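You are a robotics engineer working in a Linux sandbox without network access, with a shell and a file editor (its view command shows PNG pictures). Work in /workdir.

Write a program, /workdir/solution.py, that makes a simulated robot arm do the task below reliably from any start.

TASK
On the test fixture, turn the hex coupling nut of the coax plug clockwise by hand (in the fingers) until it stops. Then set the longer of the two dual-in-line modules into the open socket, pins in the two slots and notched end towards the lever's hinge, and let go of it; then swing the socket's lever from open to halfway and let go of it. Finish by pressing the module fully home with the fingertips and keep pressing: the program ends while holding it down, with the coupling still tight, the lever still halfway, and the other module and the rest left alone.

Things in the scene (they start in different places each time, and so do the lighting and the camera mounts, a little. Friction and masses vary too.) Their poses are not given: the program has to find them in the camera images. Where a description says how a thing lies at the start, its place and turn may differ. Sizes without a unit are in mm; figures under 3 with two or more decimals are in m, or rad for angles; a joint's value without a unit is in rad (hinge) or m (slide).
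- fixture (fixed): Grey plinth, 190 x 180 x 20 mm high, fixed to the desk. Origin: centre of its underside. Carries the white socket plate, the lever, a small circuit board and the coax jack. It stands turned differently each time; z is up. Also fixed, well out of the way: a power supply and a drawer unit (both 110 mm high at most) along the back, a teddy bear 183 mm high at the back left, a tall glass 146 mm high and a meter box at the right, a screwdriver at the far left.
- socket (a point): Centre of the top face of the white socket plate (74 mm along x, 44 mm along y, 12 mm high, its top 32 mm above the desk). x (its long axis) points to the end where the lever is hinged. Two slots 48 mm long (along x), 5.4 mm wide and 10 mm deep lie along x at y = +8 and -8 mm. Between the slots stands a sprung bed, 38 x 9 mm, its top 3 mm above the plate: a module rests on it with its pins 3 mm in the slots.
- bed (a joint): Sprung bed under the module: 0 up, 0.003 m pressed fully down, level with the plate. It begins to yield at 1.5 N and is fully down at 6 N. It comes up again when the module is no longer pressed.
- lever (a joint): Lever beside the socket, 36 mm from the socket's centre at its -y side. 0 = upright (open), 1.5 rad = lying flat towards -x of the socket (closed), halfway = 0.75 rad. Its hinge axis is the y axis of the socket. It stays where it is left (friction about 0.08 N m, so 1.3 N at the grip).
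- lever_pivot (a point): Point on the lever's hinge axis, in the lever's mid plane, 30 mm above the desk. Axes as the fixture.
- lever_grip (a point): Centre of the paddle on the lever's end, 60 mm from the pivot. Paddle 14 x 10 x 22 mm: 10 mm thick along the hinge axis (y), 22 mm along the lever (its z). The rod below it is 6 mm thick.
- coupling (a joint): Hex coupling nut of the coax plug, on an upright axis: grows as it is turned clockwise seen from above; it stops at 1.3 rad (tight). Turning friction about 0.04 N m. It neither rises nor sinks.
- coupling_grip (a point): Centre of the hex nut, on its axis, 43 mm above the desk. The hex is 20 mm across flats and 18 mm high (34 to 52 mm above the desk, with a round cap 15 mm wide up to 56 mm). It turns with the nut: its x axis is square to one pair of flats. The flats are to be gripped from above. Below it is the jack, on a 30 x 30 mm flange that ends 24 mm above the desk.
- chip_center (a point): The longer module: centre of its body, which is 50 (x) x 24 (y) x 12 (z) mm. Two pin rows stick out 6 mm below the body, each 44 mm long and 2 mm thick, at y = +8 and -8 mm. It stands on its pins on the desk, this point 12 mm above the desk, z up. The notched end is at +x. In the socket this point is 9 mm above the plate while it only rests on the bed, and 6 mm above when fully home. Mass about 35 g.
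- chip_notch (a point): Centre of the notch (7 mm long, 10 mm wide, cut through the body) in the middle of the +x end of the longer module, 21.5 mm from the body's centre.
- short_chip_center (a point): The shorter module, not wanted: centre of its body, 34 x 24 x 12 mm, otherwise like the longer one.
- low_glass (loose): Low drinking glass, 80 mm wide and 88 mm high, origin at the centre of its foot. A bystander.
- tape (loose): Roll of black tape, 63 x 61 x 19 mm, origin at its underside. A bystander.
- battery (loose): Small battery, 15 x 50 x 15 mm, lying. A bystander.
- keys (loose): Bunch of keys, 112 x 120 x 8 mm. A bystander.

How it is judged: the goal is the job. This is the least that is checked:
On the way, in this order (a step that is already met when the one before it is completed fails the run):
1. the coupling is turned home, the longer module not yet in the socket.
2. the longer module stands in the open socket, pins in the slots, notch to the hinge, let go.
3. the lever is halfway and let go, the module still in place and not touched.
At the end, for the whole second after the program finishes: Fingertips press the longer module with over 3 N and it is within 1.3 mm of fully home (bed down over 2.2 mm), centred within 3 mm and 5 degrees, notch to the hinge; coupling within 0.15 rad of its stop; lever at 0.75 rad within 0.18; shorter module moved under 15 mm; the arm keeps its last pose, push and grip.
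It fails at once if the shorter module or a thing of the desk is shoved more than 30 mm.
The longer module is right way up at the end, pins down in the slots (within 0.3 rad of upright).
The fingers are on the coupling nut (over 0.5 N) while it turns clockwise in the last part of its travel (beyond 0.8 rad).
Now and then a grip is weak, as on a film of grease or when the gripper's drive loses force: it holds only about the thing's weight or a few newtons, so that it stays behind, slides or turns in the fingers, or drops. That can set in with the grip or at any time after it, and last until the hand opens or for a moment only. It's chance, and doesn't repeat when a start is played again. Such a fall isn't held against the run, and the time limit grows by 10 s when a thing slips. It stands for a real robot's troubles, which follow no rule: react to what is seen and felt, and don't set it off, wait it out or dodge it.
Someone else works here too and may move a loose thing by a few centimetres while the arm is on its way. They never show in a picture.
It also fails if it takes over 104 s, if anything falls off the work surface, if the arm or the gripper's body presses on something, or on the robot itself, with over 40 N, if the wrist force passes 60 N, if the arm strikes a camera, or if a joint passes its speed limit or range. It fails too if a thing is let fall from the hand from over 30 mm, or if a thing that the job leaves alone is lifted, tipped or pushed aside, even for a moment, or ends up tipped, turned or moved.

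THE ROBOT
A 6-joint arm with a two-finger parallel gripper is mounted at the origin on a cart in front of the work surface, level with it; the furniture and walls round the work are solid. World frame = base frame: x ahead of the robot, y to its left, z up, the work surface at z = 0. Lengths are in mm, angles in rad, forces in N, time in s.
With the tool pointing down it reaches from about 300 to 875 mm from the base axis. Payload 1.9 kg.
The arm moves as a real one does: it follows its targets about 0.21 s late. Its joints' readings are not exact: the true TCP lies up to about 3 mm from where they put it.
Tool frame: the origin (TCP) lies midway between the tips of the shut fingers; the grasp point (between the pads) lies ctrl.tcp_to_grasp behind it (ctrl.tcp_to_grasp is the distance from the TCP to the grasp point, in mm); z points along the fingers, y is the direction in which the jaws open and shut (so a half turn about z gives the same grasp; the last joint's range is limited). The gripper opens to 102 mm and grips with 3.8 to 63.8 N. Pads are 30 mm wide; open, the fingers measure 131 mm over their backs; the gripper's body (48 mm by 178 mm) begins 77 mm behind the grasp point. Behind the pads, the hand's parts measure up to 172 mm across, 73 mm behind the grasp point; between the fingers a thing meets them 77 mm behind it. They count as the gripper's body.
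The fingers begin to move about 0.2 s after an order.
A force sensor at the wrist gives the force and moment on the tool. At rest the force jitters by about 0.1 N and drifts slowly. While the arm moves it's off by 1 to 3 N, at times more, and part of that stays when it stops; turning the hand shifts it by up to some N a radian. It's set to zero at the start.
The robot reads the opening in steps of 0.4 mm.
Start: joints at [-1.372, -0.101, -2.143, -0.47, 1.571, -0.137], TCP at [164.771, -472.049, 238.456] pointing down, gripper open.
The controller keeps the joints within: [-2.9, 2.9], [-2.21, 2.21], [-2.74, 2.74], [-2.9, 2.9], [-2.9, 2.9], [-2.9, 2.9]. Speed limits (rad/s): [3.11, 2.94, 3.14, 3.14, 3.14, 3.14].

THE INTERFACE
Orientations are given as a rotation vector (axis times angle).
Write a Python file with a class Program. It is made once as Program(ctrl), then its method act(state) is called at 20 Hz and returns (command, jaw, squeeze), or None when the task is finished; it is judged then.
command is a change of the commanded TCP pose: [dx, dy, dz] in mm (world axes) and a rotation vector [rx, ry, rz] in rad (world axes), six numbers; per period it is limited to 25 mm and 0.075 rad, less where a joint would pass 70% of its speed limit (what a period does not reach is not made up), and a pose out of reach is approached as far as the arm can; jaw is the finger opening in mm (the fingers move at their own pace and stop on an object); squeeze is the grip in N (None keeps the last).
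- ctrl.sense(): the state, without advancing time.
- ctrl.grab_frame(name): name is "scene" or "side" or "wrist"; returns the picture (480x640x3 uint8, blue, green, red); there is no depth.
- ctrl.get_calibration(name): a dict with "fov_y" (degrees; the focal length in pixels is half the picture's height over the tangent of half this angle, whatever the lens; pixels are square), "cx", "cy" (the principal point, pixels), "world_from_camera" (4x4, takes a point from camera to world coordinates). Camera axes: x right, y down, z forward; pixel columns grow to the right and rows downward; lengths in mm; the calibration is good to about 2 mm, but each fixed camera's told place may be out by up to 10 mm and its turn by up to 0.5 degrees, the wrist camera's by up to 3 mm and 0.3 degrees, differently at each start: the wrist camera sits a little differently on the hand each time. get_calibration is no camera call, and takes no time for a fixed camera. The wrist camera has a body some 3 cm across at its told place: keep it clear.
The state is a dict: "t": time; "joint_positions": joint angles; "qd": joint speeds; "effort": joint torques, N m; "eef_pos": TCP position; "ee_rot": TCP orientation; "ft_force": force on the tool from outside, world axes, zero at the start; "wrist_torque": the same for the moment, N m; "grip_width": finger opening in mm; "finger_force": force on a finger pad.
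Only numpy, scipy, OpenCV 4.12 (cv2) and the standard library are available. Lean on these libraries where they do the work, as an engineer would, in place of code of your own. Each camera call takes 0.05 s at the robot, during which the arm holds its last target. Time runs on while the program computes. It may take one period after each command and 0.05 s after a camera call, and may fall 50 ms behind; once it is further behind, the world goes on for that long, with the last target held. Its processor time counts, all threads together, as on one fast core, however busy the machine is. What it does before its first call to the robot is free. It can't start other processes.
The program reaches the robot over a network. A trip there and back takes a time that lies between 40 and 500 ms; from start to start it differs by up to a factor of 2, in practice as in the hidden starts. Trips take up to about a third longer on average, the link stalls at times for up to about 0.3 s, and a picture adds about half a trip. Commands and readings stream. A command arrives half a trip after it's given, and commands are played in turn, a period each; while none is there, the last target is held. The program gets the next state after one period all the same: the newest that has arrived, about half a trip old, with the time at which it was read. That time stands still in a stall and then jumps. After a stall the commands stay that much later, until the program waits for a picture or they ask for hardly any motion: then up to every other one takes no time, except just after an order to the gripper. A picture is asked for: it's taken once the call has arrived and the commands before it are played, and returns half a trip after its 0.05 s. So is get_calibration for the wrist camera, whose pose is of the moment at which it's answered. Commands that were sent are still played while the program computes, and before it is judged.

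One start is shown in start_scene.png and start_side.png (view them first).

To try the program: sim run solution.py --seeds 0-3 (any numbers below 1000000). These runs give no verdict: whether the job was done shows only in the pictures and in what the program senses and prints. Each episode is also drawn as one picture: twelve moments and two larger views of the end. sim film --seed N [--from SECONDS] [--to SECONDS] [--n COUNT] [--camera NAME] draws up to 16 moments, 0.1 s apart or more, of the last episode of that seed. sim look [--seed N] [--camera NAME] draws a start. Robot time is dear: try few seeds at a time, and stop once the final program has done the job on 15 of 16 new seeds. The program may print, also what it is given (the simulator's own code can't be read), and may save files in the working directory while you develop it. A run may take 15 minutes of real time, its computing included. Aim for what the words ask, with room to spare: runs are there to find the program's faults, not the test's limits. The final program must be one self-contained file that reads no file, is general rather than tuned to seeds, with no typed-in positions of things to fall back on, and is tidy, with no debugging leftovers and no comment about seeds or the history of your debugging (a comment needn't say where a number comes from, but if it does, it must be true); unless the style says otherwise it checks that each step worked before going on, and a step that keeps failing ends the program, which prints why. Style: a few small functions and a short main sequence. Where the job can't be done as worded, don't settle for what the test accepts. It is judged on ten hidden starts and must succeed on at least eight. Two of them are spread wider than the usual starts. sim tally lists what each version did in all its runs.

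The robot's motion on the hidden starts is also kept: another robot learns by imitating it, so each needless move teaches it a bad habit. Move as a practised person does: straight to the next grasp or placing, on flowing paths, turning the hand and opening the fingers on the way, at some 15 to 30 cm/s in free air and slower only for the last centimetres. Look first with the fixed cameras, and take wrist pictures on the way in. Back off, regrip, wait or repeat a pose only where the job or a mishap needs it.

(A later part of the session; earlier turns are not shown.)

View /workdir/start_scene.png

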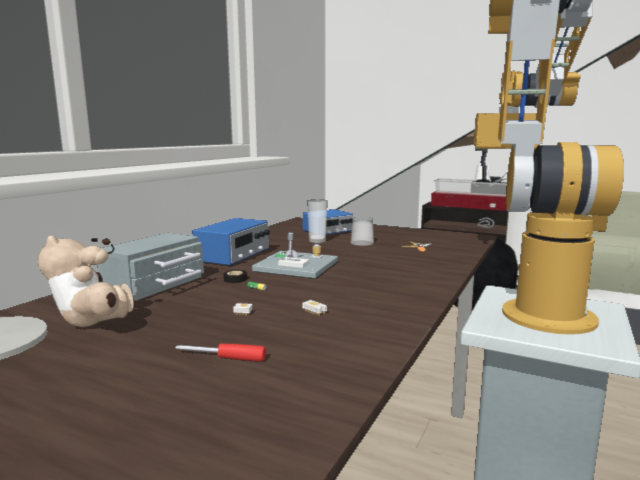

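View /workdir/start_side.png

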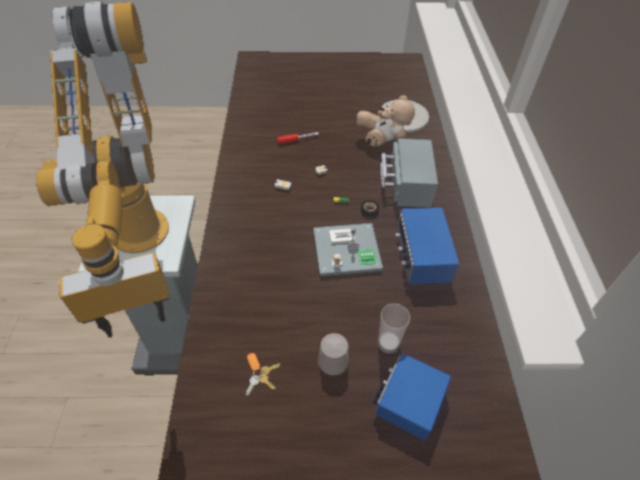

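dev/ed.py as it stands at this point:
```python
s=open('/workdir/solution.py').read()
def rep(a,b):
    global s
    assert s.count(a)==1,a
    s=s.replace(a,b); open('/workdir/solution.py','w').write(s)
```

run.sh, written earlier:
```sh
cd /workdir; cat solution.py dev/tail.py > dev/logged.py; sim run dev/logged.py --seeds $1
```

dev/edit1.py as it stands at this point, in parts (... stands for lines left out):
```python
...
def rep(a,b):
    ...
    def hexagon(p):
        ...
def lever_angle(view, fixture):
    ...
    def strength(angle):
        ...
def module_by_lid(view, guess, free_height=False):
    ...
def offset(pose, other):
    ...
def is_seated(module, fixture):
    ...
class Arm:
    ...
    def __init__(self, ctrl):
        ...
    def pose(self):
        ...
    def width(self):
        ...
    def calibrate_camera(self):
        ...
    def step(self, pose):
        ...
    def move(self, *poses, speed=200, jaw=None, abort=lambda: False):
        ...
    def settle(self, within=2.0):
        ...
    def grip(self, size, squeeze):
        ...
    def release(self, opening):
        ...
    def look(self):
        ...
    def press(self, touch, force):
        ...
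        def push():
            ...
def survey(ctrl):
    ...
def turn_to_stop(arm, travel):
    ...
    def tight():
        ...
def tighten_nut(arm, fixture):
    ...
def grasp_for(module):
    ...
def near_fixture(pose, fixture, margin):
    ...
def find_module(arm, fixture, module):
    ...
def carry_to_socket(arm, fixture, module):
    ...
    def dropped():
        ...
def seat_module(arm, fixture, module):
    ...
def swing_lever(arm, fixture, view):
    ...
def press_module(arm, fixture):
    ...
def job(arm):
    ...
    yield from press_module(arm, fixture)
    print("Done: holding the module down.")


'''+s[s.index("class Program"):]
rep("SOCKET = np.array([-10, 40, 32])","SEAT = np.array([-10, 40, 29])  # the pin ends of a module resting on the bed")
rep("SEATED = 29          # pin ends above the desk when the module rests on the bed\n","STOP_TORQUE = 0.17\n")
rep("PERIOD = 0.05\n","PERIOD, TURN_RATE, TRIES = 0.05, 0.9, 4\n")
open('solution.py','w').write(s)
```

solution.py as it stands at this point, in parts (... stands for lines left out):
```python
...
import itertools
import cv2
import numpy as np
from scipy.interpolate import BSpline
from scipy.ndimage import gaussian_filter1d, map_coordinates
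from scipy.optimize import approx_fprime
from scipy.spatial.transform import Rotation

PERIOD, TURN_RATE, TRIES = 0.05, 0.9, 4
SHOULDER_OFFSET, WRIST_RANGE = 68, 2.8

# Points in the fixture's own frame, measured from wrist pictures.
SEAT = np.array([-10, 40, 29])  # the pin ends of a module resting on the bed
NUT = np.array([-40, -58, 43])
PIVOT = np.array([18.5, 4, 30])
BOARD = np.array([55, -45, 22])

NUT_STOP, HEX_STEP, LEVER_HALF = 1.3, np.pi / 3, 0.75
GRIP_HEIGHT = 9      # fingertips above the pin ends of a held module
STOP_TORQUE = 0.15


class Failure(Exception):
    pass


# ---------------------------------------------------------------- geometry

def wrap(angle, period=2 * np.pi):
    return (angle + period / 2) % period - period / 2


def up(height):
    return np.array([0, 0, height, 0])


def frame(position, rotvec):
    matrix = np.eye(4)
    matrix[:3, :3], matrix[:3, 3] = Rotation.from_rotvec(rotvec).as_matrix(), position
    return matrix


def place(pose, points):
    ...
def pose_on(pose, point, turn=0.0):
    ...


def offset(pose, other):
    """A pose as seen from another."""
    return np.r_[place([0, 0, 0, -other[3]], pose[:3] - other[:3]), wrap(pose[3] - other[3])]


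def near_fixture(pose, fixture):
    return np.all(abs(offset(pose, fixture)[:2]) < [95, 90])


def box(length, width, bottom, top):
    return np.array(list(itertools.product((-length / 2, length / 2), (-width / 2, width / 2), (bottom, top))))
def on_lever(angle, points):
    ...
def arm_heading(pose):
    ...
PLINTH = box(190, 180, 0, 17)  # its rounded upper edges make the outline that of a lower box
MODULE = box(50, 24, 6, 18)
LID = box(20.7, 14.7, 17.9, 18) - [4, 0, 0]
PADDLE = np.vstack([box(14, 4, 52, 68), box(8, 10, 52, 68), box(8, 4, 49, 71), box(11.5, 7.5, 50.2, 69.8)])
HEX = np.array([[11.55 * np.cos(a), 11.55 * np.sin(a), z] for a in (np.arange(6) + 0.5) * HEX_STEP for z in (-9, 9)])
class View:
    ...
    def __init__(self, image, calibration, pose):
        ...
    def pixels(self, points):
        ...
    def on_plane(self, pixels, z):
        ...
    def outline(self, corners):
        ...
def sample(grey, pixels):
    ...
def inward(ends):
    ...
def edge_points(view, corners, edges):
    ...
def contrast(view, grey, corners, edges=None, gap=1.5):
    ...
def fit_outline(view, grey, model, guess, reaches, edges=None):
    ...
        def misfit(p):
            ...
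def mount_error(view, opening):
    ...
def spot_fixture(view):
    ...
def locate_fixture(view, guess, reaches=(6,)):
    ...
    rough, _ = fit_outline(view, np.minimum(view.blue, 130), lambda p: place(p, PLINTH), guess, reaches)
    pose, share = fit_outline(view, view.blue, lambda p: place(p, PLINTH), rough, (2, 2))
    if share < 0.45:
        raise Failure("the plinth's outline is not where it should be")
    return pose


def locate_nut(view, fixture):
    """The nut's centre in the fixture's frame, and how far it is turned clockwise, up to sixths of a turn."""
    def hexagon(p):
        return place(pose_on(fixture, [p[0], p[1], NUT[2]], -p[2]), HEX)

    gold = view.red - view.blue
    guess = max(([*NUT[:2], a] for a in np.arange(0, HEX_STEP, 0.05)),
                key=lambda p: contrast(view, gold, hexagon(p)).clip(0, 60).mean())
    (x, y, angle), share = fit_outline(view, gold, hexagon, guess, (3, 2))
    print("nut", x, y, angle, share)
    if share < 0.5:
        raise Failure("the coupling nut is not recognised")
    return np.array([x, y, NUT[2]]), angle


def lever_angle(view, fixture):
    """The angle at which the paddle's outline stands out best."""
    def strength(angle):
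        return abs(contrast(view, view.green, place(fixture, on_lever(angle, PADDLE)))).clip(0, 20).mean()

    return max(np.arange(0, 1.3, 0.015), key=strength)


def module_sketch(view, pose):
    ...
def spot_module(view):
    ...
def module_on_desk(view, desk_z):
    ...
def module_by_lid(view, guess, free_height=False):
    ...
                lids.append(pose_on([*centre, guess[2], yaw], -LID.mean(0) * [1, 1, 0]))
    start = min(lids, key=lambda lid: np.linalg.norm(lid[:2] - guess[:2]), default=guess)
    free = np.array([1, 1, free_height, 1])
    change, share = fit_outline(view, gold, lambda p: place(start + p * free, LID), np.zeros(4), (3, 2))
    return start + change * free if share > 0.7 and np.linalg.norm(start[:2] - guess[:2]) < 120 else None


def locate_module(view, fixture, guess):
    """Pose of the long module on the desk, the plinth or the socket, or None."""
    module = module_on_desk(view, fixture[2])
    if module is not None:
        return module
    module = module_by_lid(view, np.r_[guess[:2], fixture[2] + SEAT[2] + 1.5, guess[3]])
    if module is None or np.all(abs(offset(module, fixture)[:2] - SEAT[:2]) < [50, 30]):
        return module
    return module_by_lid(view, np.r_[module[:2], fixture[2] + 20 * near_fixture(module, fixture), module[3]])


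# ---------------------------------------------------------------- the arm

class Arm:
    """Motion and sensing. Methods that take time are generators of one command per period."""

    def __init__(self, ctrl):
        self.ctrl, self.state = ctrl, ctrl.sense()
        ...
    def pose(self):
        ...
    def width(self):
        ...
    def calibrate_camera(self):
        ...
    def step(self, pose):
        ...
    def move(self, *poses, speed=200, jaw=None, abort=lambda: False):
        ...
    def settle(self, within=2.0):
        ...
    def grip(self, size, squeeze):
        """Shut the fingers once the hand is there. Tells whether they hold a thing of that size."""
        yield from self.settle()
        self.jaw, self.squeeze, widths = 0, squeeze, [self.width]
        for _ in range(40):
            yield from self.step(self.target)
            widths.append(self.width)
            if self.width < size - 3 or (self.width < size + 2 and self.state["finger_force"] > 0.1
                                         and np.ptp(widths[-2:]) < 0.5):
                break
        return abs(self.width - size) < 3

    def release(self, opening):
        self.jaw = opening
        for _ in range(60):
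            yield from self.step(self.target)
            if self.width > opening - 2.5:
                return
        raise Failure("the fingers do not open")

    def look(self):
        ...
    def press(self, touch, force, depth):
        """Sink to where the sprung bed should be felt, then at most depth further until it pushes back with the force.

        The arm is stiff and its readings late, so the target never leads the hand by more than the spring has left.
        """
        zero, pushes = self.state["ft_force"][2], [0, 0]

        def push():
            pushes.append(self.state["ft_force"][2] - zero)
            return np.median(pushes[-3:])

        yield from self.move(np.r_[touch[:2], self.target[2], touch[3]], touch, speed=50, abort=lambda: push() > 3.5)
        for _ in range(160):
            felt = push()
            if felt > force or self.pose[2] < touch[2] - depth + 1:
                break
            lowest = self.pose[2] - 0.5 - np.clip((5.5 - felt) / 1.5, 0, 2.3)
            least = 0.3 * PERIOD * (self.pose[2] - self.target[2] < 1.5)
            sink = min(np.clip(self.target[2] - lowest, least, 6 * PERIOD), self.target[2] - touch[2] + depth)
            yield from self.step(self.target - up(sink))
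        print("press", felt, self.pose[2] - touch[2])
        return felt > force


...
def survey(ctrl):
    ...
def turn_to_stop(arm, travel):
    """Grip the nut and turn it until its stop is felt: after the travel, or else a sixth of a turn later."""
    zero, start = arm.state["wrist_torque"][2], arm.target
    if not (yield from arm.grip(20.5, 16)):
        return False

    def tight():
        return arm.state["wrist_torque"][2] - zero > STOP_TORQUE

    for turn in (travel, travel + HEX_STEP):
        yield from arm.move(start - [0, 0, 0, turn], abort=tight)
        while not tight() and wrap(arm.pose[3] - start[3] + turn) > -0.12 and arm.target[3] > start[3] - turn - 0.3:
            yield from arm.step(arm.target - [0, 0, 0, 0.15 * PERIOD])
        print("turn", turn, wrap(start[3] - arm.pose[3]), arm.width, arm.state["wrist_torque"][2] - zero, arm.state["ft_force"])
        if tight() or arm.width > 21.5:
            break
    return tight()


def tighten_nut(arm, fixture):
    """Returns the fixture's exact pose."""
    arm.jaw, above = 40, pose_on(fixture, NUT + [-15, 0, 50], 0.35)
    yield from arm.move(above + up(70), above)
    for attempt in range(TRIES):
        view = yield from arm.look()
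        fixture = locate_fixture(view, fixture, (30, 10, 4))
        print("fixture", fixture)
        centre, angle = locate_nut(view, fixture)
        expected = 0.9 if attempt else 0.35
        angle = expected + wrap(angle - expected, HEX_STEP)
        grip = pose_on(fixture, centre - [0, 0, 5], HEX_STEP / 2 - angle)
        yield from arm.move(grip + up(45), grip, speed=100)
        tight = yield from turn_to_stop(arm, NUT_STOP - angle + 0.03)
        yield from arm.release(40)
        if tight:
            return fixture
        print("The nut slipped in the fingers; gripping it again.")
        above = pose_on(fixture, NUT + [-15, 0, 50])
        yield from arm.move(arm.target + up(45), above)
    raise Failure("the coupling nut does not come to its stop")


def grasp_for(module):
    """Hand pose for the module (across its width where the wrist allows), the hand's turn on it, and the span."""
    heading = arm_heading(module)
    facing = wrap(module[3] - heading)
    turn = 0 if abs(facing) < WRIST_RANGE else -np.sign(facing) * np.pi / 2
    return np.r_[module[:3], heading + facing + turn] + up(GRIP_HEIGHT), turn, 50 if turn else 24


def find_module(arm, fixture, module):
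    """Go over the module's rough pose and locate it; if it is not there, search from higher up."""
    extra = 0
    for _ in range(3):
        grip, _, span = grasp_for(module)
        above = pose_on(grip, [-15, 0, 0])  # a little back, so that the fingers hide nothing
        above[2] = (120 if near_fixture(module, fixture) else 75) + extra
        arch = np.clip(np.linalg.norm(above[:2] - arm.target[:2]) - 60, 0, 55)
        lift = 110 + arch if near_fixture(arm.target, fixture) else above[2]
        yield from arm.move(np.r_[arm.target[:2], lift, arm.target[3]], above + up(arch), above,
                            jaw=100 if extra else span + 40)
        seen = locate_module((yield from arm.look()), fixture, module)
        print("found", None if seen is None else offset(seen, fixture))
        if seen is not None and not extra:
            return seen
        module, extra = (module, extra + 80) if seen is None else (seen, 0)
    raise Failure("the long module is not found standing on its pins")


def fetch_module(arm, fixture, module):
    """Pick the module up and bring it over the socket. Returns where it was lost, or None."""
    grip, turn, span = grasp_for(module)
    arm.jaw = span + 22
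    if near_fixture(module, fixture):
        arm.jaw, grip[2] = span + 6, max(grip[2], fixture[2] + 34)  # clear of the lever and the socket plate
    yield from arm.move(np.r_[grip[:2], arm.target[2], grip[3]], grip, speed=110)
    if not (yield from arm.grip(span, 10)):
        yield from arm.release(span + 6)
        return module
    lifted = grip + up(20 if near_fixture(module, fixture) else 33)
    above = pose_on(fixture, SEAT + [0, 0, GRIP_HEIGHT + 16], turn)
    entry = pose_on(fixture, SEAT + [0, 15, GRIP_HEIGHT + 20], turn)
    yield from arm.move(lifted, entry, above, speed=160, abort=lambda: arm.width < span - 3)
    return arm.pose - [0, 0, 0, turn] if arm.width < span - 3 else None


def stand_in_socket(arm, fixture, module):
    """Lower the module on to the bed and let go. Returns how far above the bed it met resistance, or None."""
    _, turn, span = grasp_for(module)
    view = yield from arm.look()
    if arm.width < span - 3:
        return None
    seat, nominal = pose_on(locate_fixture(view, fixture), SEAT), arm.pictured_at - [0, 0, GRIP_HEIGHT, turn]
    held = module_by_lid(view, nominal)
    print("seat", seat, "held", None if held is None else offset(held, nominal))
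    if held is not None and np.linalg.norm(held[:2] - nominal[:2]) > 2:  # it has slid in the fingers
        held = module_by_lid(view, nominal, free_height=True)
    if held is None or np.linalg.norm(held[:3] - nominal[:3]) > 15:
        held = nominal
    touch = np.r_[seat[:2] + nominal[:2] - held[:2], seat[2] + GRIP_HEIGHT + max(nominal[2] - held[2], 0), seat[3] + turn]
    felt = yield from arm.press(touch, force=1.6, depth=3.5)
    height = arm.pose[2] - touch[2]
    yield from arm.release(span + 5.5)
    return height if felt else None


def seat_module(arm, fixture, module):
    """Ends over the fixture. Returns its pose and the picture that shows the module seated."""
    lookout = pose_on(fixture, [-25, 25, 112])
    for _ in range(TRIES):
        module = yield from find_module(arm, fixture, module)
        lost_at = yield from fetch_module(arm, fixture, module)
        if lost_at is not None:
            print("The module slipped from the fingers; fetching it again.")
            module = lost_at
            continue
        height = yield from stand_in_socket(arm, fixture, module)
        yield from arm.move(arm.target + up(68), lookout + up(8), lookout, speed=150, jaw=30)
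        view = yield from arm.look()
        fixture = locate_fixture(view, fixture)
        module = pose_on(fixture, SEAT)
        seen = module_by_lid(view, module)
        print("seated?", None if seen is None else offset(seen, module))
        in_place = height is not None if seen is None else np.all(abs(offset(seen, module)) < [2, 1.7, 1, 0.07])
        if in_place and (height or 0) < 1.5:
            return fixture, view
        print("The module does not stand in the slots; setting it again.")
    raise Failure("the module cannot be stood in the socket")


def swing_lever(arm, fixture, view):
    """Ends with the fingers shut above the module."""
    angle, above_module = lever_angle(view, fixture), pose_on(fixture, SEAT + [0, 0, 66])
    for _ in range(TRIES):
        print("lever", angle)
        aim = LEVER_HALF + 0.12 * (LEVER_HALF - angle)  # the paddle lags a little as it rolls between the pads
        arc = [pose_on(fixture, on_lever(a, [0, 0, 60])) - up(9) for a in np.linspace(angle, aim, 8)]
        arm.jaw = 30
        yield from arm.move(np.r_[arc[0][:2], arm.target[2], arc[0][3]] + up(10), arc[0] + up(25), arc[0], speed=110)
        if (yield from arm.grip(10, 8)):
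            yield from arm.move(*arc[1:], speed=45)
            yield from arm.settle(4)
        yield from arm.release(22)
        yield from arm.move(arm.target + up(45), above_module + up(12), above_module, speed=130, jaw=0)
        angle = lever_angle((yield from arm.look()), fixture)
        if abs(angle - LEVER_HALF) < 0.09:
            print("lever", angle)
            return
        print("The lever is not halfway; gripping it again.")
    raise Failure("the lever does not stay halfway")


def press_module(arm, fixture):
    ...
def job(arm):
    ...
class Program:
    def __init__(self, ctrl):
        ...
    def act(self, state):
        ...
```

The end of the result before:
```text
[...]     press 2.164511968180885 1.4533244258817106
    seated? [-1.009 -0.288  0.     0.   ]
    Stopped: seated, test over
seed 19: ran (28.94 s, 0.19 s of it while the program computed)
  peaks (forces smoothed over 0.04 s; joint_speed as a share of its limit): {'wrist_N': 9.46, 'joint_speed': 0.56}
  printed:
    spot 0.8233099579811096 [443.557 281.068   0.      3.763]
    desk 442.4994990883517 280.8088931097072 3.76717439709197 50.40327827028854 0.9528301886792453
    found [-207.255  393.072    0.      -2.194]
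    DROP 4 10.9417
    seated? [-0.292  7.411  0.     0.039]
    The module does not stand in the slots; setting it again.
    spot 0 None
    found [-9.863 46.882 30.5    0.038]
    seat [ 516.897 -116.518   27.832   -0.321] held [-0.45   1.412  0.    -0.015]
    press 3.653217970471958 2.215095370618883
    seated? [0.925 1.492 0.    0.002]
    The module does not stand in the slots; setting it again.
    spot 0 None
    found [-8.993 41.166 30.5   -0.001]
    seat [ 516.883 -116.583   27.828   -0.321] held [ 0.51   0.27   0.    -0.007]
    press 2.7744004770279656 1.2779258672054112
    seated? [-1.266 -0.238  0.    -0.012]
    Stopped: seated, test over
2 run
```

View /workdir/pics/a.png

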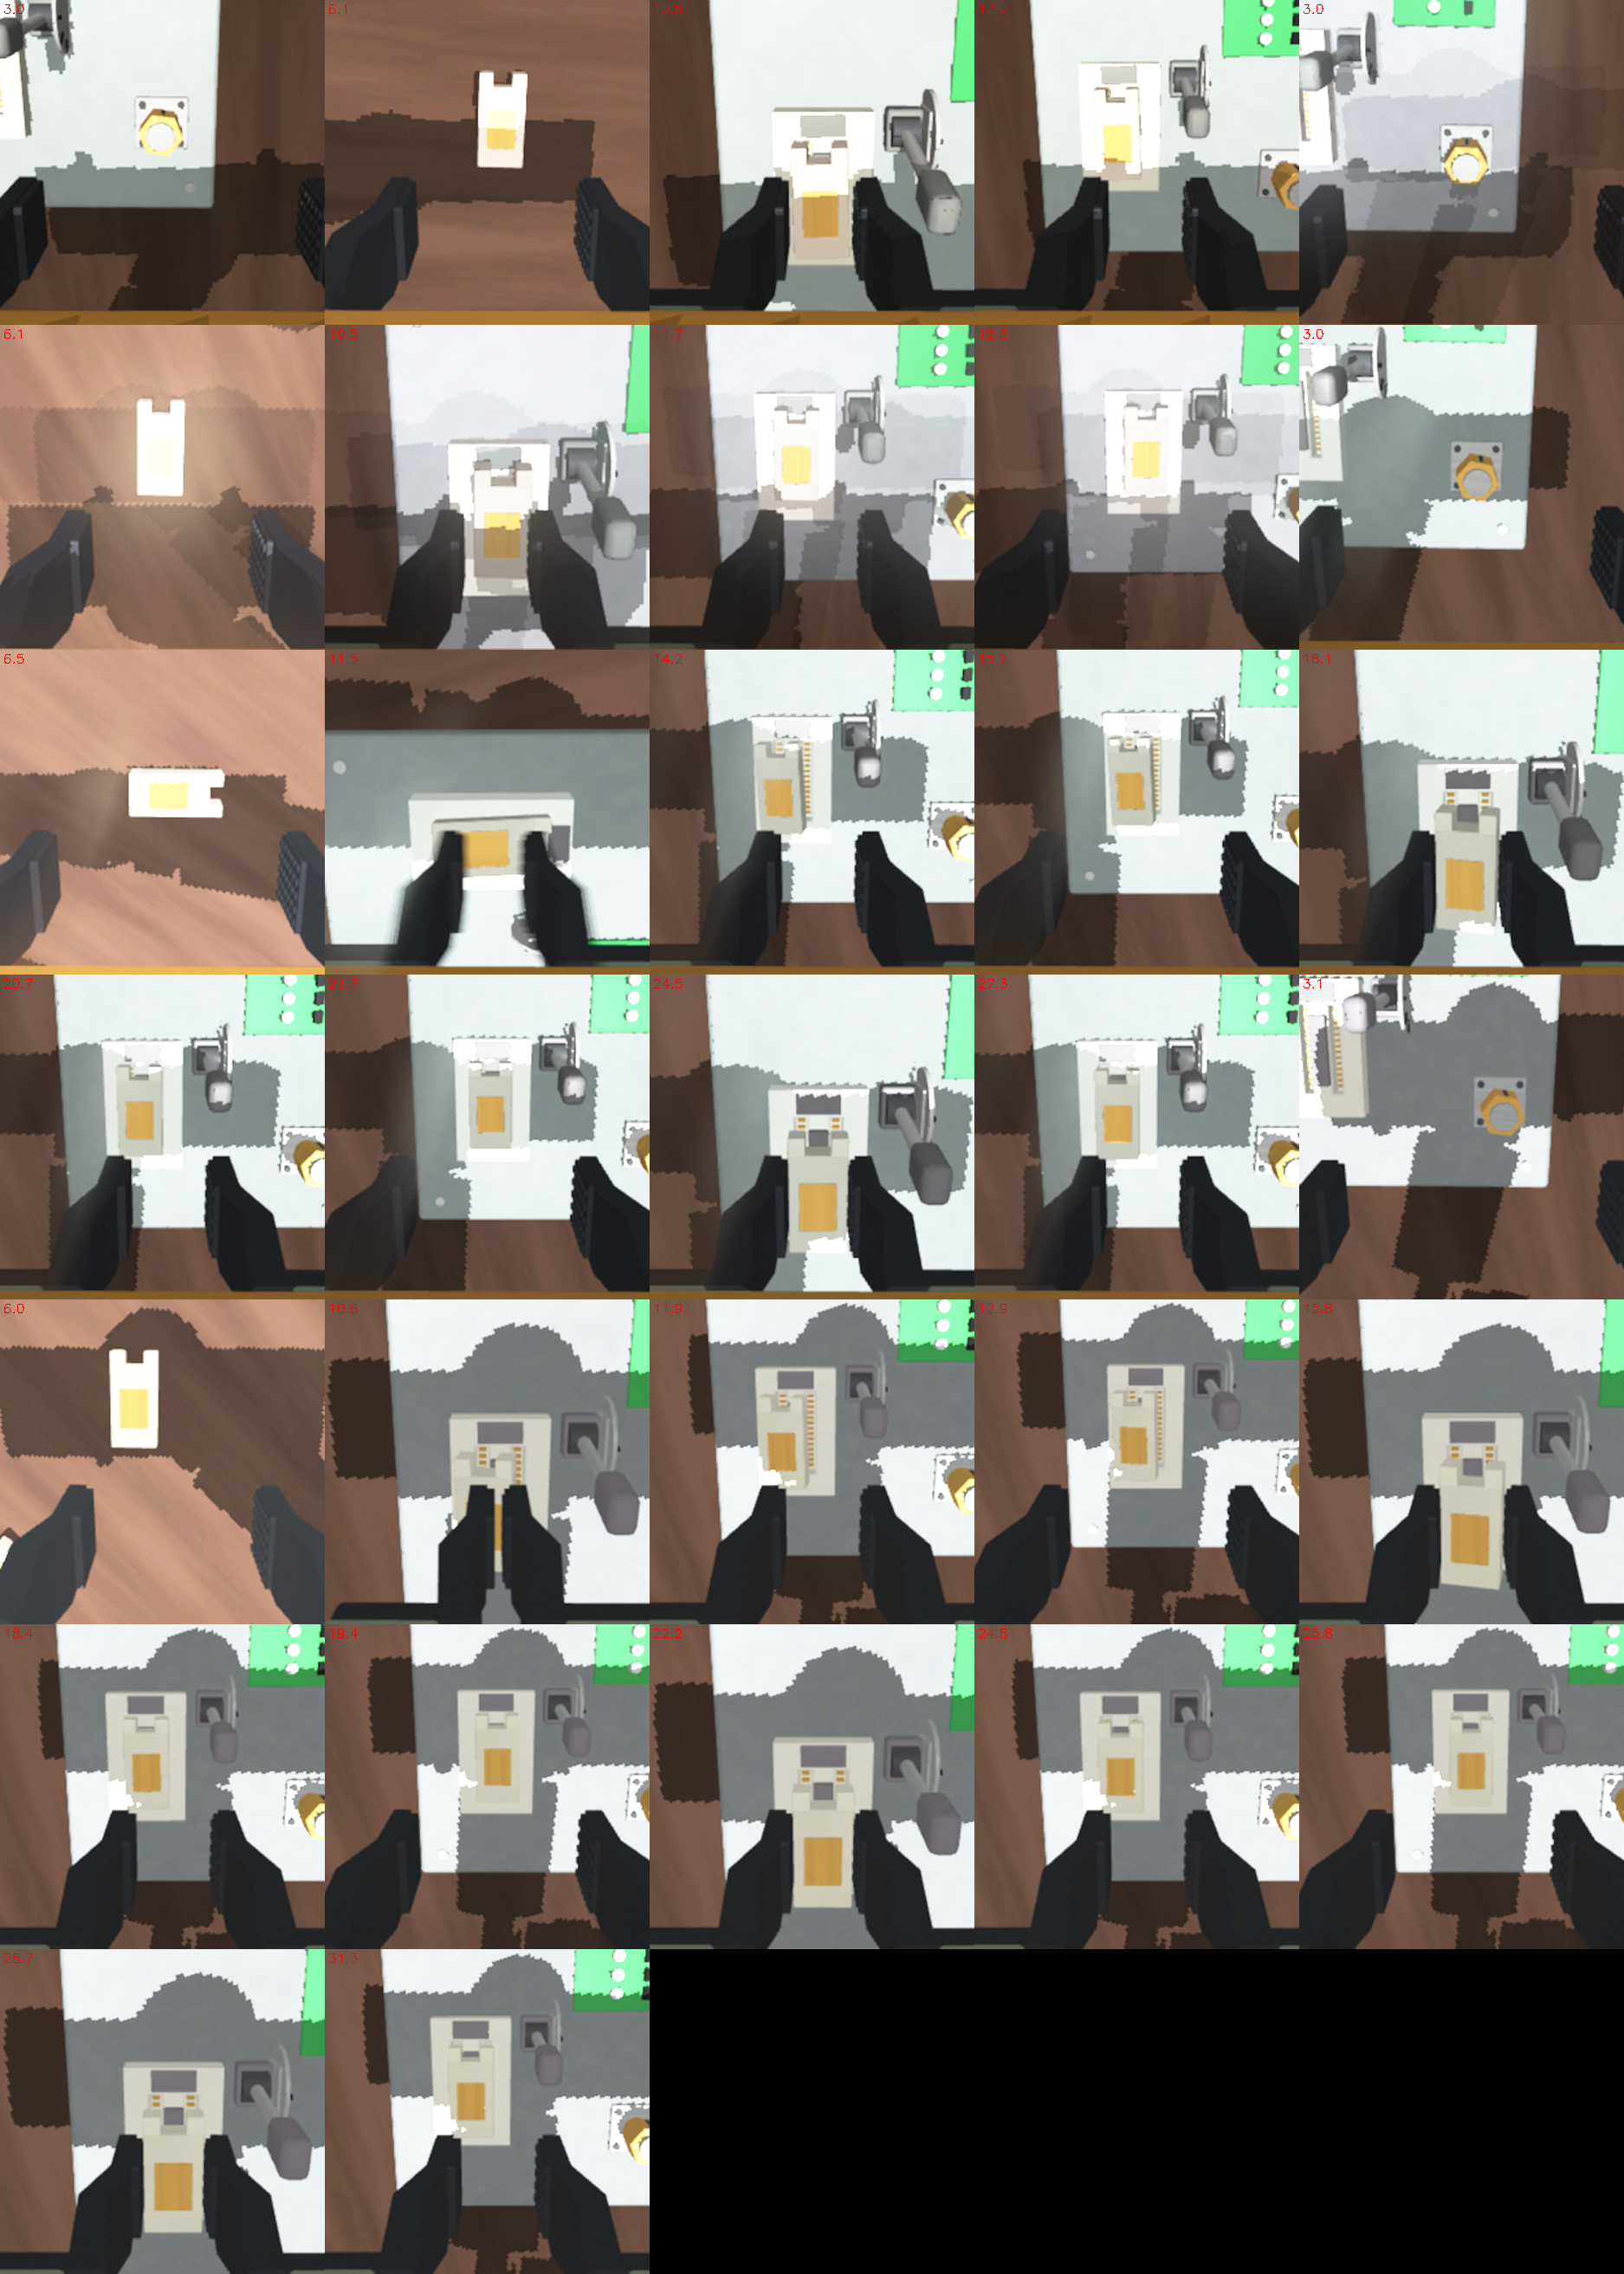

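```bash
cd /workdir; cat > dev/e7.py <<'E'
import ed,re
from ed import rep
def between(a,b,new):
    i=ed.s.index(a); j=ed.s.index(b); rep(ed.s[i:j],new)
for l in ed.s.split('\n'):
    if re.match(r'\s*print\("(nut|spot|desk|mount|press|turn|fixture|found|seat|seated\?)"',l): rep(l+'\n','')
rep('''            print("lever", angle)\n            return''','            return')
rep('''        print("lever", angle)\n''','')
between("PERIOD, TURN","class Failure",'''PERIOD = 0.05
TRIES = 4
TURN_RATE = 0.9       # mean rate of the hand's turns
WRIST_RANGE = 2.8     # usable range of the last joint, each way
SHOULDER_OFFSET = 68  # sideways offset of the hand from the arm's heading

NUT_STOP, HEX_STEP, STOP_TORQUE = 1.3, np.pi / 3, 0.15
LEVER_HALF = 0.75

# The fixture's layout in its own frame, measured from wrist pictures.
SEAT = np.array([-10, 40, 29])  # a module resting on the bed; a module's origin is level with its pin ends
NUT = np.array([-40, -58, 43])
PIVOT = np.array([18.5, 4, 30])
BOARD = np.array([55, -45, 22])


''')
rep('''class Failure(Exception):
    pass''','''class Failure(Exception):
    """A step that cannot be done; it ends the program."""''')
rep('''def near_fixture(''','''def carried(pose, old, new):
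    """Where a pose ends up when the frame it is tied to goes from old to new."""
    relative = offset(pose, old)
    return pose_on(new, relative[:3], relative[3])


def near_fixture(''')
rep('''        self.jaw = opening
        for _ in range(60):
            yield from self.step(self.target)
            if self.width > opening - 2.5:''','''        self.jaw = max(opening, self.width + 5)
        for _ in range(60):
            yield from self.step(self.target)
            if self.width > self.jaw - 2.5:''')
rep('''self.jaw, self.squeeze, widths = 0, squeeze, [self.width]
        for _ in range(40):
            yield from self.step(self.target)
            widths.append(self.width)
            if self.width < size - 3 or (self.width < size + 2 and self.state["finger_force"] > 0.1
                                         and np.ptp(widths[-2:]) < 0.5):
                break
''','''self.jaw, self.squeeze = 0, squeeze
        for _ in range(50):
            before = self.width
            yield from self.step(self.target)
            stopped = before - self.width < 0.5 and self.state["finger_force"] > 0.1
            if self.width < size - 3 or (stopped and self.width < size + 2):
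                break
''')
between("    for turn in (travel,","def tighten_nut",'''    def ended():
        return tight() or arm.width > 22.3  # the corners force slipping fingers apart

    for turn in (travel, travel + HEX_STEP):
        yield from arm.move(start - [0, 0, 0, turn], abort=ended)
        while not ended() and wrap(arm.pose[3] - start[3] + turn) > -0.1 and arm.target[3] > start[3] - turn - 0.3:
            yield from arm.step(arm.target - [0, 0, 0, 0.15 * PERIOD])
        if ended():
            break
    return tight()


''')
between("def grasp_for","def swing_lever",'''def grasp_for(module):
    """Hand pose and span for gripping the module: across its width where the wrist allows, else by its ends."""
    heading = arm_heading(module)
    facing = wrap(module[3] - heading)
    if abs(facing) < WRIST_RANGE:
        return np.r_[module[:3], heading + facing] + up(9), 24
    return np.r_[module[:3], heading + facing - np.sign(facing) * np.pi / 2] + up(9), 50


def find_module(arm, fixture, module):
    """Go over the module's rough pose and locate it; if it is not there, search from higher up."""
    extra = 0
    for _ in range(3):
        grip, span = grasp_for(module)
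        above = pose_on(grip, [-15, 0, 0])  # a little back, so that the fingers hide nothing
        above[2] = (120 if near_fixture(module, fixture) else 75) + extra
        arch = np.clip(np.linalg.norm(above[:2] - arm.target[:2]) - 60, 0, 55)
        lift = 110 + arch if near_fixture(arm.target, fixture) else above[2]
        yield from arm.move(at_height(arm.target, lift), above + up(arch), above, jaw=100 if extra else span + 40)
        seen = locate_module((yield from arm.look()), fixture, module)
        if seen is not None and not extra:
            return seen
        module, extra = (module, extra + 80) if seen is None else (seen, 0)
    raise Failure("the long module is not found standing on its pins")


def pick_module(arm, fixture, module):
    """Grip the module. Returns the span of the grip, or None if the fingers missed it."""
    grip, span = grasp_for(module)
    arm.jaw = span + 22
    if near_fixture(module, fixture):  # keep the fingers behind the lever and above the socket plate
        x, y, z, _ = offset(grip, fixture)
        grip[:3], arm.jaw = place(fixture, [x - np.clip(x + 15, 0, 12), y, max(z, 34)]), span + 6
    yield from arm.move(at_height(grip, arm.target[2]), grip, speed=110)
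    if (yield from arm.grip(span, 10)):
        return span
    yield from arm.release(span + 6)
    return None


def stand_in_socket(arm, fixture, module, span):
    """Carry the gripped module low to the socket, lower it and let go. Tells whether the bed was felt where due."""
    def dropped():
        return arm.width < span - 3

    grip = arm.target
    entry, above = (carried(grip, module, pose_on(fixture, SEAT + lead)) for lead in ([0, 15, 20], [0, 0, 16]))
    lifted = grip + up(20 if near_fixture(module, fixture) else 33)
    yield from arm.move(lifted, entry, above, speed=160, abort=dropped)
    if dropped():
        return False
    view = yield from arm.look()
    if dropped():
        return False
    seat, due = pose_on(locate_fixture(view, fixture), SEAT), carried(module, grip, arm.pictured_at)
    held = module_in_hand(view, due)
    touch = carried(arm.pictured_at, held, seat)
    felt = yield from arm.press(touch, force=1.6, depth=min(3.5, touch[2] - fixture[2] - 34))
    on_bed = felt and arm.pose[2] < touch[2] + 1.5
    yield from arm.release(span + 5.5)
    return on_bed


def seat_module(arm, fixture, module):
    """Ends over the fixture. Returns its pose and the picture that shows the module seated."""
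    lookout = pose_on(fixture, [-25, 25, 112])
    for _ in range(TRIES):
        module = yield from find_module(arm, fixture, module)
        span = yield from pick_module(arm, fixture, module)
        grip = arm.target
        on_bed = span and (yield from stand_in_socket(arm, fixture, module, span))
        module = carried(module, grip, arm.pose)
        if span and np.linalg.norm(module[:2] - place(fixture, SEAT)[:2]) < 20:
            yield from arm.move(at_height(arm.target, 106), lookout + up(8), lookout, speed=150, jaw=30)
            view = yield from arm.look()
            fixture = locate_fixture(view, fixture)
            seen = module_by_lid(view, pose_on(fixture, SEAT))
            if on_bed if seen is None else is_seated(seen, fixture):
                return fixture, view
        print("The module slipped or missed the slots; fetching it again.")
    raise Failure("the module cannot be stood in the socket")


''')
rep('''def frame(''','''def at_height(pose, z):
    return np.r_[pose[:2], z, pose[3]]


def frame(''')
rep('''# ---------------------------------------------------------------- the arm''','''def module_in_hand(view, due):
    """Pose of the held module, which should be at the pose due. The pads fix its yaw."""
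    held = module_by_lid(view, due)
    if held is not None and np.linalg.norm(held[:2] - due[:2]) > 2:  # it has slid in the fingers
        held = module_by_lid(view, due, free_height=True)
    if held is None or np.linalg.norm(held[:3] - due[:3]) > 15:
        return due
    return np.r_[held[:2], min(held[2], due[2]), due[3]]


def is_seated(module, fixture):
    """Whether the pins are in the slots. A module riding on the plate is higher, and so appears 1 mm further back."""
    x, y, _, yaw = offset(module, pose_on(fixture, SEAT))
    return -2.3 < x < 1.3 and abs(y) < 1.6 and abs(yaw) < 0.07


# ---------------------------------------------------------------- the arm''')
rep("np.r_[arc[0][:2], arm.target[2], arc[0][3]] + up(10), arc[0] + up(25)","at_height(arc[0], max(arm.target[2], 105) + 10), arc[0] + up(25)")
rep("np.r_[touch[:2], self.target[2], touch[3]], touch","at_height(touch, self.target[2]), touch")
rep("np.r_[guess[:2], fixture[2] + SEAT[2] + 1.5, guess[3]]","at_height(guess, fixture[2] + SEAT[2] + 1.5)")
rep("np.r_[module[:2], fixture[2] + 20 * near_fixture(module, fixture), module[3]]","at_height(module, fixture[2] + 20 * near_fixture(module, fixture))")
E
python3 dev/e7.py
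cat >> dev/tail.py <<'E'
def _trace(name, fmt):
    f = globals()[name]
    def g(*a, **k):
        r = f(*a, **k); print('%5.1f' % _now[0], name, fmt(r, *a)); return r
    globals()[name] = g
_trace('locate_nut', lambda r, *a: '%s %.2f' % r)
_trace('locate_module', lambda r, v, f, g: r if r is None else (offset(r, f), offset(r, g)[[0,1,3]]))
_trace('module_in_hand', lambda r, v, d: offset(r, d))
_trace('is_seated', lambda r, m, f: (offset(m, pose_on(f, SEAT)), 'nut now %.2f' % _nut(View(*_views.pop()[:3]), f)))
_trace('lever_angle', lambda r, *a: round(float(r), 2))
def _nut(v, f):
    return max(np.arange(0, HEX_STEP, .02), key=lambda a: contrast(v, v.red - v.blue, place(pose_on(f, NUT, -a), HEX), gap=1).clip(0, 60).mean()) + HEX_STEP
_press = Arm.press
def press(self, touch, force, depth):
    z = self.state['ft_force'][2]; r = yield from _press(self, touch, force, depth)
    print('%5.1f' % _now[0], 'press', r, '%.1f N at %.2f' % (self.state['ft_force'][2] - z, self.pose[2] - touch[2])); return r
Arm.press = press
E
sed -n '/^# -* the arm/,$p' solution.py; sh dev/run.sh 20-25 | grep -v drawn
```

```text
# ---------------------------------------------------------------- the arm

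class Arm:
    """Motion and sensing. Methods that take time are generators of one command per period."""

    def __init__(self, ctrl):
        self.ctrl, self.state = ctrl, ctrl.sense()
        self.target, self.jaw, self.squeeze = self.pose, self.width, 10
        self.lens = self.mount = self.pictured_at = None

    @property
    def pose(self):
        x_axis = Rotation.from_rotvec(self.state["ee_rot"]).apply([1, 0, 0])
        return np.r_[self.state["eef_pos"], np.arctan2(x_axis[1], x_axis[0])]

    @property
    def width(self):
        return self.state["grip_width"]

    def calibrate_camera(self):
        """Find where the wrist camera sits relative to the fingertips."""
        self.lens = self.ctrl.get_calibration("wrist")
        told = np.linalg.inv(frame(self.state["eef_pos"], self.state["ee_rot"])) @ self.lens["world_from_camera"]
        error = mount_error(View(self.ctrl.grab_frame("wrist"), self.lens, told), self.width)
        self.mount = frame(-error, np.zeros(3)) @ told

    def step(self, pose):
        change, self.target = pose - self.target, np.array(pose, float)
        yield np.r_[change[:3], 0, 0, change[3]], self.jaw, self.squeeze

    def move(self, *poses, speed=200, jaw=None, abort=lambda: False):
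        """Flow to the last pose, rounding off the ones before it; jaw is taken up halfway."""
        points, degree = np.array([self.target, *poses]), min(len(poses), 2)
        knots = np.r_[[0] * degree, np.linspace(0, 1, len(points) - degree + 1), [1] * degree]
        path = BSpline(knots, points, degree)(np.linspace(0, 1, 100))
        legs = np.diff(path, axis=0)
        clock = np.cumsum([0, *np.maximum(np.linalg.norm(legs[:, :3], axis=1) / speed, abs(legs[:, 3]) / TURN_RATE)])
        count = int(np.hypot(clock[-1], 0.4) / PERIOD) + 1
        for u in np.arange(1, count + 1) / count:
            if abort():
                return
            if jaw is not None and u > 0.5:
                self.jaw = jaw
            yield from self.step([np.interp(clock[-1] * u * u * (3 - 2 * u), clock, axis) for axis in path.T])

    def settle(self, within=2.0):
        """Wait until the hand has caught up with its target."""
        for _ in range(80):
            error = offset(self.pose, self.target)
            if np.linalg.norm(error[:3]) < within and abs(error[3]) < within / 100:
                return
            yield from self.step(self.target)
        raise Failure("the arm does not reach its target")

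    def grip(self, size, squeeze):
        """Shut the fingers once the hand is there. Tells whether they hold a thing of that size."""
        yield from self.settle()
        self.jaw, self.squeeze = 0, squeeze
        for _ in range(50):
            before = self.width
            yield from self.step(self.target)
            stopped = before - self.width < 0.5 and self.state["finger_force"] > 0.1
            if self.width < size - 3 or (stopped and self.width < size + 2):
                break
        return abs(self.width - size) < 3

    def release(self, opening):
        self.jaw = max(opening, self.width + 5)
        for _ in range(60):
            yield from self.step(self.target)
            if self.width > self.jaw - 2.5:
                return
        raise Failure("the fingers do not open")

    def look(self):
        """A wrist picture from the pose the hand is coming to."""
        yield from self.settle()
        before, image, self.state = self.pose, self.ctrl.grab_frame("wrist"), self.ctrl.sense()
        self.pictured_at = self.pose + 0.2 * np.r_[before[:3] - self.pose[:3], 0]  # the picture precedes its reply
        return View(image, self.lens, frame(self.pictured_at[:3], self.state["ee_rot"]) @ self.mount)

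    def press(self, touch, force, depth):
        """Sink to where the sprung bed should be felt, then at most depth further until it pushes back with the force.

        The arm is stiff and its readings late, so the target never leads the hand by more than the spring has left.
        """
        zero, pushes = self.state["ft_force"][2], [0, 0]

        def push():
            pushes.append(self.state["ft_force"][2] - zero)
            return np.median(pushes[-3:])

        yield from self.move(at_height(touch, self.target[2]), touch, speed=50, abort=lambda: push() > 3.5)
        for _ in range(160):
            felt = push()
            if felt > force or self.pose[2] < touch[2] - depth + 1:
                break
            lowest = self.pose[2] - 0.5 - np.clip((5.5 - felt) / 1.5, 0, 2.3)
            least = 0.3 * PERIOD * (self.pose[2] - self.target[2] < 1.5)
            sink = min(np.clip(self.target[2] - lowest, least, 6 * PERIOD), self.target[2] - touch[2] + depth)
            yield from self.step(self.target - up(sink))
        return felt > force


# ---------------------------------------------------------------- the job

def survey(ctrl):
    """Rough poses of the fixture and the long module from the side camera."""
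    lens = ctrl.get_calibration("side")
    view = View(ctrl.grab_frame("side"), lens, lens["world_from_camera"])
    likeness, module = spot_module(view)
    if likeness < 0.8:
        raise Failure("the long module is not in sight")
    return spot_fixture(view), module


def turn_to_stop(arm, travel):
    """Grip the nut and turn it until its stop is felt: after the travel, or else a sixth of a turn later."""
    zero, start = arm.state["wrist_torque"][2], arm.target
    if not (yield from arm.grip(20.5, 16)):
        return False

    def tight():
        return arm.state["wrist_torque"][2] - zero > STOP_TORQUE

    def ended():
        return tight() or arm.width > 22.3  # the corners force slipping fingers apart

    for turn in (travel, travel + HEX_STEP):
        yield from arm.move(start - [0, 0, 0, turn], abort=ended)
        while not ended() and wrap(arm.pose[3] - start[3] + turn) > -0.1 and arm.target[3] > start[3] - turn - 0.3:
            yield from arm.step(arm.target - [0, 0, 0, 0.15 * PERIOD])
        if ended():
            break
    return tight()


def tighten_nut(arm, fixture):
    """Returns the fixture's exact pose."""
    arm.jaw, above = 40, pose_on(fixture, NUT + [-15, 0, 50], 0.35)
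    yield from arm.move(above + up(70), above)
    for attempt in range(TRIES):
        view = yield from arm.look()
        fixture = locate_fixture(view, fixture, (30, 10, 4))
        centre, angle = locate_nut(view, fixture)
        expected = 0.9 if attempt else 0.35
        angle = expected + wrap(angle - expected, HEX_STEP)
        grip = pose_on(fixture, centre - [0, 0, 5], HEX_STEP / 2 - angle)
        yield from arm.move(grip + up(45), grip, speed=100)
        tight = yield from turn_to_stop(arm, NUT_STOP - angle + 0.03)
        yield from arm.release(40)
        if tight:
            return fixture
        print("The nut slipped in the fingers; gripping it again.")
        above = pose_on(fixture, NUT + [-15, 0, 50])
        yield from arm.move(arm.target + up(45), above)
    raise Failure("the coupling nut does not come to its stop")


def grasp_for(module):
    """Hand pose and span for gripping the module: across its width where the wrist allows, else by its ends."""
    heading = arm_heading(module)
    facing = wrap(module[3] - heading)
    if abs(facing) < WRIST_RANGE:
        return np.r_[module[:3], heading + facing] + up(9), 24
    return np.r_[module[:3], heading + facing - np.sign(facing) * np.pi / 2] + up(9), 50


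def find_module(arm, fixture, module):
    """Go over the module's rough pose and locate it; if it is not there, search from higher up."""
    extra = 0
    for _ in range(3):
        grip, span = grasp_for(module)
        above = pose_on(grip, [-15, 0, 0])  # a little back, so that the fingers hide nothing
        above[2] = (120 if near_fixture(module, fixture) else 75) + extra
        arch = np.clip(np.linalg.norm(above[:2] - arm.target[:2]) - 60, 0, 55)
        lift = 110 + arch if near_fixture(arm.target, fixture) else above[2]
        yield from arm.move(at_height(arm.target, lift), above + up(arch), above, jaw=100 if extra else span + 40)
        seen = locate_module((yield from arm.look()), fixture, module)
        if seen is not None and not extra:
            return seen
        module, extra = (module, extra + 80) if seen is None else (seen, 0)
    raise Failure("the long module is not found standing on its pins")


def pick_module(arm, fixture, module):
    """Grip the module. Returns the span of the grip, or None if the fingers missed it."""
    grip, span = grasp_for(module)
    arm.jaw = span + 22
    if near_fixture(module, fixture):  # keep the fingers behind the lever and above the socket plate
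        x, y, z, _ = offset(grip, fixture)
        grip[:3], arm.jaw = place(fixture, [x - np.clip(x + 15, 0, 12), y, max(z, 34)]), span + 6
    yield from arm.move(at_height(grip, arm.target[2]), grip, speed=110)
    if (yield from arm.grip(span, 10)):
        return span
    yield from arm.release(span + 6)
    return None


def stand_in_socket(arm, fixture, module, span):
    """Carry the gripped module low to the socket, lower it and let go. Tells whether the bed was felt where due."""
    def dropped():
        return arm.width < span - 3

    grip = arm.target
    entry, above = (carried(grip, module, pose_on(fixture, SEAT + lead)) for lead in ([0, 15, 20], [0, 0, 16]))
    lifted = grip + up(20 if near_fixture(module, fixture) else 33)
    yield from arm.move(lifted, entry, above, speed=160, abort=dropped)
    if dropped():
        return False
    view = yield from arm.look()
    if dropped():
        return False
    seat, due = pose_on(locate_fixture(view, fixture), SEAT), carried(module, grip, arm.pictured_at)
    held = module_in_hand(view, due)
    touch = carried(arm.pictured_at, held, seat)
    felt = yield from arm.press(touch, force=1.6, depth=min(3.5, touch[2] - fixture[2] - 34))
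    on_bed = felt and arm.pose[2] < touch[2] + 1.5
    yield from arm.release(span + 5.5)
    return on_bed


def seat_module(arm, fixture, module):
    """Ends over the fixture. Returns its pose and the picture that shows the module seated."""
    lookout = pose_on(fixture, [-25, 25, 112])
    for _ in range(TRIES):
        module = yield from find_module(arm, fixture, module)
        span = yield from pick_module(arm, fixture, module)
        grip = arm.target
        on_bed = span and (yield from stand_in_socket(arm, fixture, module, span))
        module = carried(module, grip, arm.pose)
        if span and np.linalg.norm(module[:2] - place(fixture, SEAT)[:2]) < 20:
            yield from arm.move(at_height(arm.target, 106), lookout + up(8), lookout, speed=150, jaw=30)
            view = yield from arm.look()
            fixture = locate_fixture(view, fixture)
            seen = module_by_lid(view, pose_on(fixture, SEAT))
            if on_bed if seen is None else is_seated(seen, fixture):
                return fixture, view
        print("The module slipped or missed the slots; fetching it again.")
    raise Failure("the module cannot be stood in the socket")


def swing_lever(arm, fixture, view):
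    """Ends with the fingers shut above the module."""
    angle, above_module = lever_angle(view, fixture), pose_on(fixture, SEAT + [0, 0, 66])
    for _ in range(TRIES):
        aim = LEVER_HALF + 0.12 * (LEVER_HALF - angle)  # the paddle lags a little as it rolls between the pads
        arc = [pose_on(fixture, on_lever(a, [0, 0, 60])) - up(9) for a in np.linspace(angle, aim, 8)]
        arm.jaw = 30
        yield from arm.move(at_height(arc[0], max(arm.target[2], 105) + 10), arc[0] + up(25), arc[0], speed=110)
        if (yield from arm.grip(10, 8)):
            yield from arm.move(*arc[1:], speed=45)
            yield from arm.settle(4)
        yield from arm.release(22)
        yield from arm.move(arm.target + up(45), above_module + up(12), above_module, speed=130, jaw=0)
        angle = lever_angle((yield from arm.look()), fixture)
        if abs(angle - LEVER_HALF) < 0.09:
            return
        print("The lever is not halfway; gripping it again.")
    raise Failure("the lever does not stay halfway")


def press_module(arm, fixture):
    top = pose_on(fixture, SEAT + [0, 0, 18])
    if not (yield from arm.press(top, force=8, depth=7)) or arm.pose[2] > top[2]:
        raise Failure("the module does not go down on its bed")


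def job(arm):
    arm.calibrate_camera()
    fixture, module = survey(arm.ctrl)
    fixture = yield from tighten_nut(arm, fixture)
    fixture, view = yield from seat_module(arm, fixture, module)
    yield from swing_lever(arm, fixture, view)
    yield from press_module(arm, fixture)
    print("Done: holding the module down.")


class Program:
    def __init__(self, ctrl):
        self.arm = Arm(ctrl)
        self.commands = job(self.arm)

    def act(self, state):
        self.arm.state = state
        try:
            return next(self.commands, None)
        except Failure as reason:
            print("Stopped:", reason)
            return None
seed 20: ran (28.07 s, 0.2 s of it while the program computed)
  peaks (forces smoothed over 0.04 s; joint_speed as a share of its limit): {'wrist_N': 9.7, 'joint_speed': 0.58}; upsets: ['chip was moved 26 mm at 8.8 s']
  printed:
      3.6 locate_nut [-39.281 -57.923  43.   ] 0.05
     10.4 locate_module (array([ 45.878, 225.045,   0.   ,  -2.173]), array([-11.717, -38.463,  -0.056]))
     15.4 module_in_hand [0.657 0.195 0.    0.   ]
     16.9 press True 2.2 N at 0.06
     18.5 is_seated (array([-0.339, -0.142,  0.   , -0.001]), 'nut now 1.31')
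     18.5 lever_angle 0.0
     23.7 lever_angle 0.81
     26.6 press True 8.2 N at -3.44
    Done: holding the module down.
seed 21: ran (27.15 s, 0.26 s of it while the program computed)
  peaks (forces smoothed over 0.04 s; joint_speed as a share of its limit): {'wrist_N': 10.7, 'joint_speed': 0.38}
  printed:
      3.7 locate_nut [-40.044 -57.955  43.   ] 0.30
     10.5 locate_module (array([-52.045, 287.156,   0.   ,   0.937]), array([8.515, 3.058, 0.032]))
     14.6 module_in_hand [0.343 0.29  0.    0.   ]
     16.2 press True 1.9 N at -1.50
     17.7 is_seated (array([-0.013, -0.364,  0.   , -0.002]), 'nut now 1.31')
     17.7 lever_angle 0.01
     22.7 lever_angle 0.77
     25.7 press True 8.2 N at -3.58
    Done: holding the module down.
seed 22: ran (26.29 s, 0.12 s of it while the program computed)
  peaks (forces smoothed over 0.04 s; joint_speed as a share of its limit): {'wrist_N': 9.33, 'joint_speed': 0.38}
  printed:
      3.4 locate_nut [-39.776 -58.282  43.   ] 0.19
     10.6 locate_module (array([-74.701, 235.61 ,   0.   ,   0.049]), array([  2.126, -11.496,   0.008]))
     14.4 module_in_hand [0.267 0.288 0.    0.   ]
     15.8 press True 1.8 N at -0.51
     17.3 is_seated (array([ 0.126, -0.55 ,  0.   , -0.   ]), 'nut now 1.27')
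     17.3 lever_angle 0.07
     22.0 lever_angle 0.75
     24.9 press True 8.0 N at -2.98
    Done: holding the module down.
seed 23: ran (28.86 s, 0.32 s of it while the program computed)
  peaks (forces smoothed over 0.04 s; joint_speed as a share of its limit): {'wrist_N': 9.76, 'joint_speed': 0.39}; upsets: ['chip was moved 27 mm at 9.4 s']
  printed:
      3.6 locate_nut [-39.689 -58.227  43.   ] 0.27
     11.7 locate_module (array([-82.677, 332.816,   0.   ,   2.322]), array([ -1.958, -33.571,  -0.037]))
     16.9 module_in_hand [0.485 0.266 0.    0.   ]
     18.6 press True 2.6 N at -1.90
     20.1 is_seated (array([ 0.588, -0.501,  0.   , -0.005]), 'nut now 1.25')
     20.1 lever_angle 0.09
     24.9 lever_angle 0.75
     27.5 press True 8.1 N at -3.61
    Done: holding the module down.
seed 24: ran (29.31 s, 0.28 s of it while the program computed)
  peaks (forces smoothed over 0.04 s; joint_speed as a share of its limit): {'wrist_N': 9.3, 'joint_speed': 0.53}; upsets: ['chip was moved 35 mm at 9.3 s']
  printed:
      3.5 locate_nut [-39.809 -58.424  43.   ] 0.31
     10.7 locate_module (array([-94.114, 402.808,   0.   ,  -2.225]), array([ 21.56 , -28.718,  -0.029]))
     15.9 module_in_hand [-0.314  0.231  0.     0.   ]
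     17.9 press False 1.0 N at -2.71
     19.4 is_seated (array([ 0.082, -0.352,  0.   ,  0.002]), 'nut now 1.31')
     19.4 lever_angle 0.07
     24.5 lever_angle 0.79
     27.9 press True 8.5 N at -2.97
    Done: holding the module down.
seed 25: ran (29.3 s, 0.17 s of it while the program computed)
  peaks (forces smoothed over 0.04 s; joint_speed as a share of its limit): {'wrist_N': 9.48, 'joint_speed': 0.39}
  printed:
      3.3 locate_nut [-39.913 -58.439  43.   ] 0.07
     11.4 locate_module (array([-145.861,  547.431,    0.   ,   -0.344]), array([ -0.283, -17.511,   0.029]))
     17.0 module_in_hand [0.268 0.298 0.    0.   ]
     18.4 press True 1.9 N at 0.02
     19.9 is_seated (array([ 0.021, -0.494,  0.   , -0.003]), 'nut now 1.27')
     19.9 lever_angle 0.07
     24.7 lever_angle 0.73
     27.9 press True 8.2 N at -3.05
    Done: holding the module down.
6 run
```

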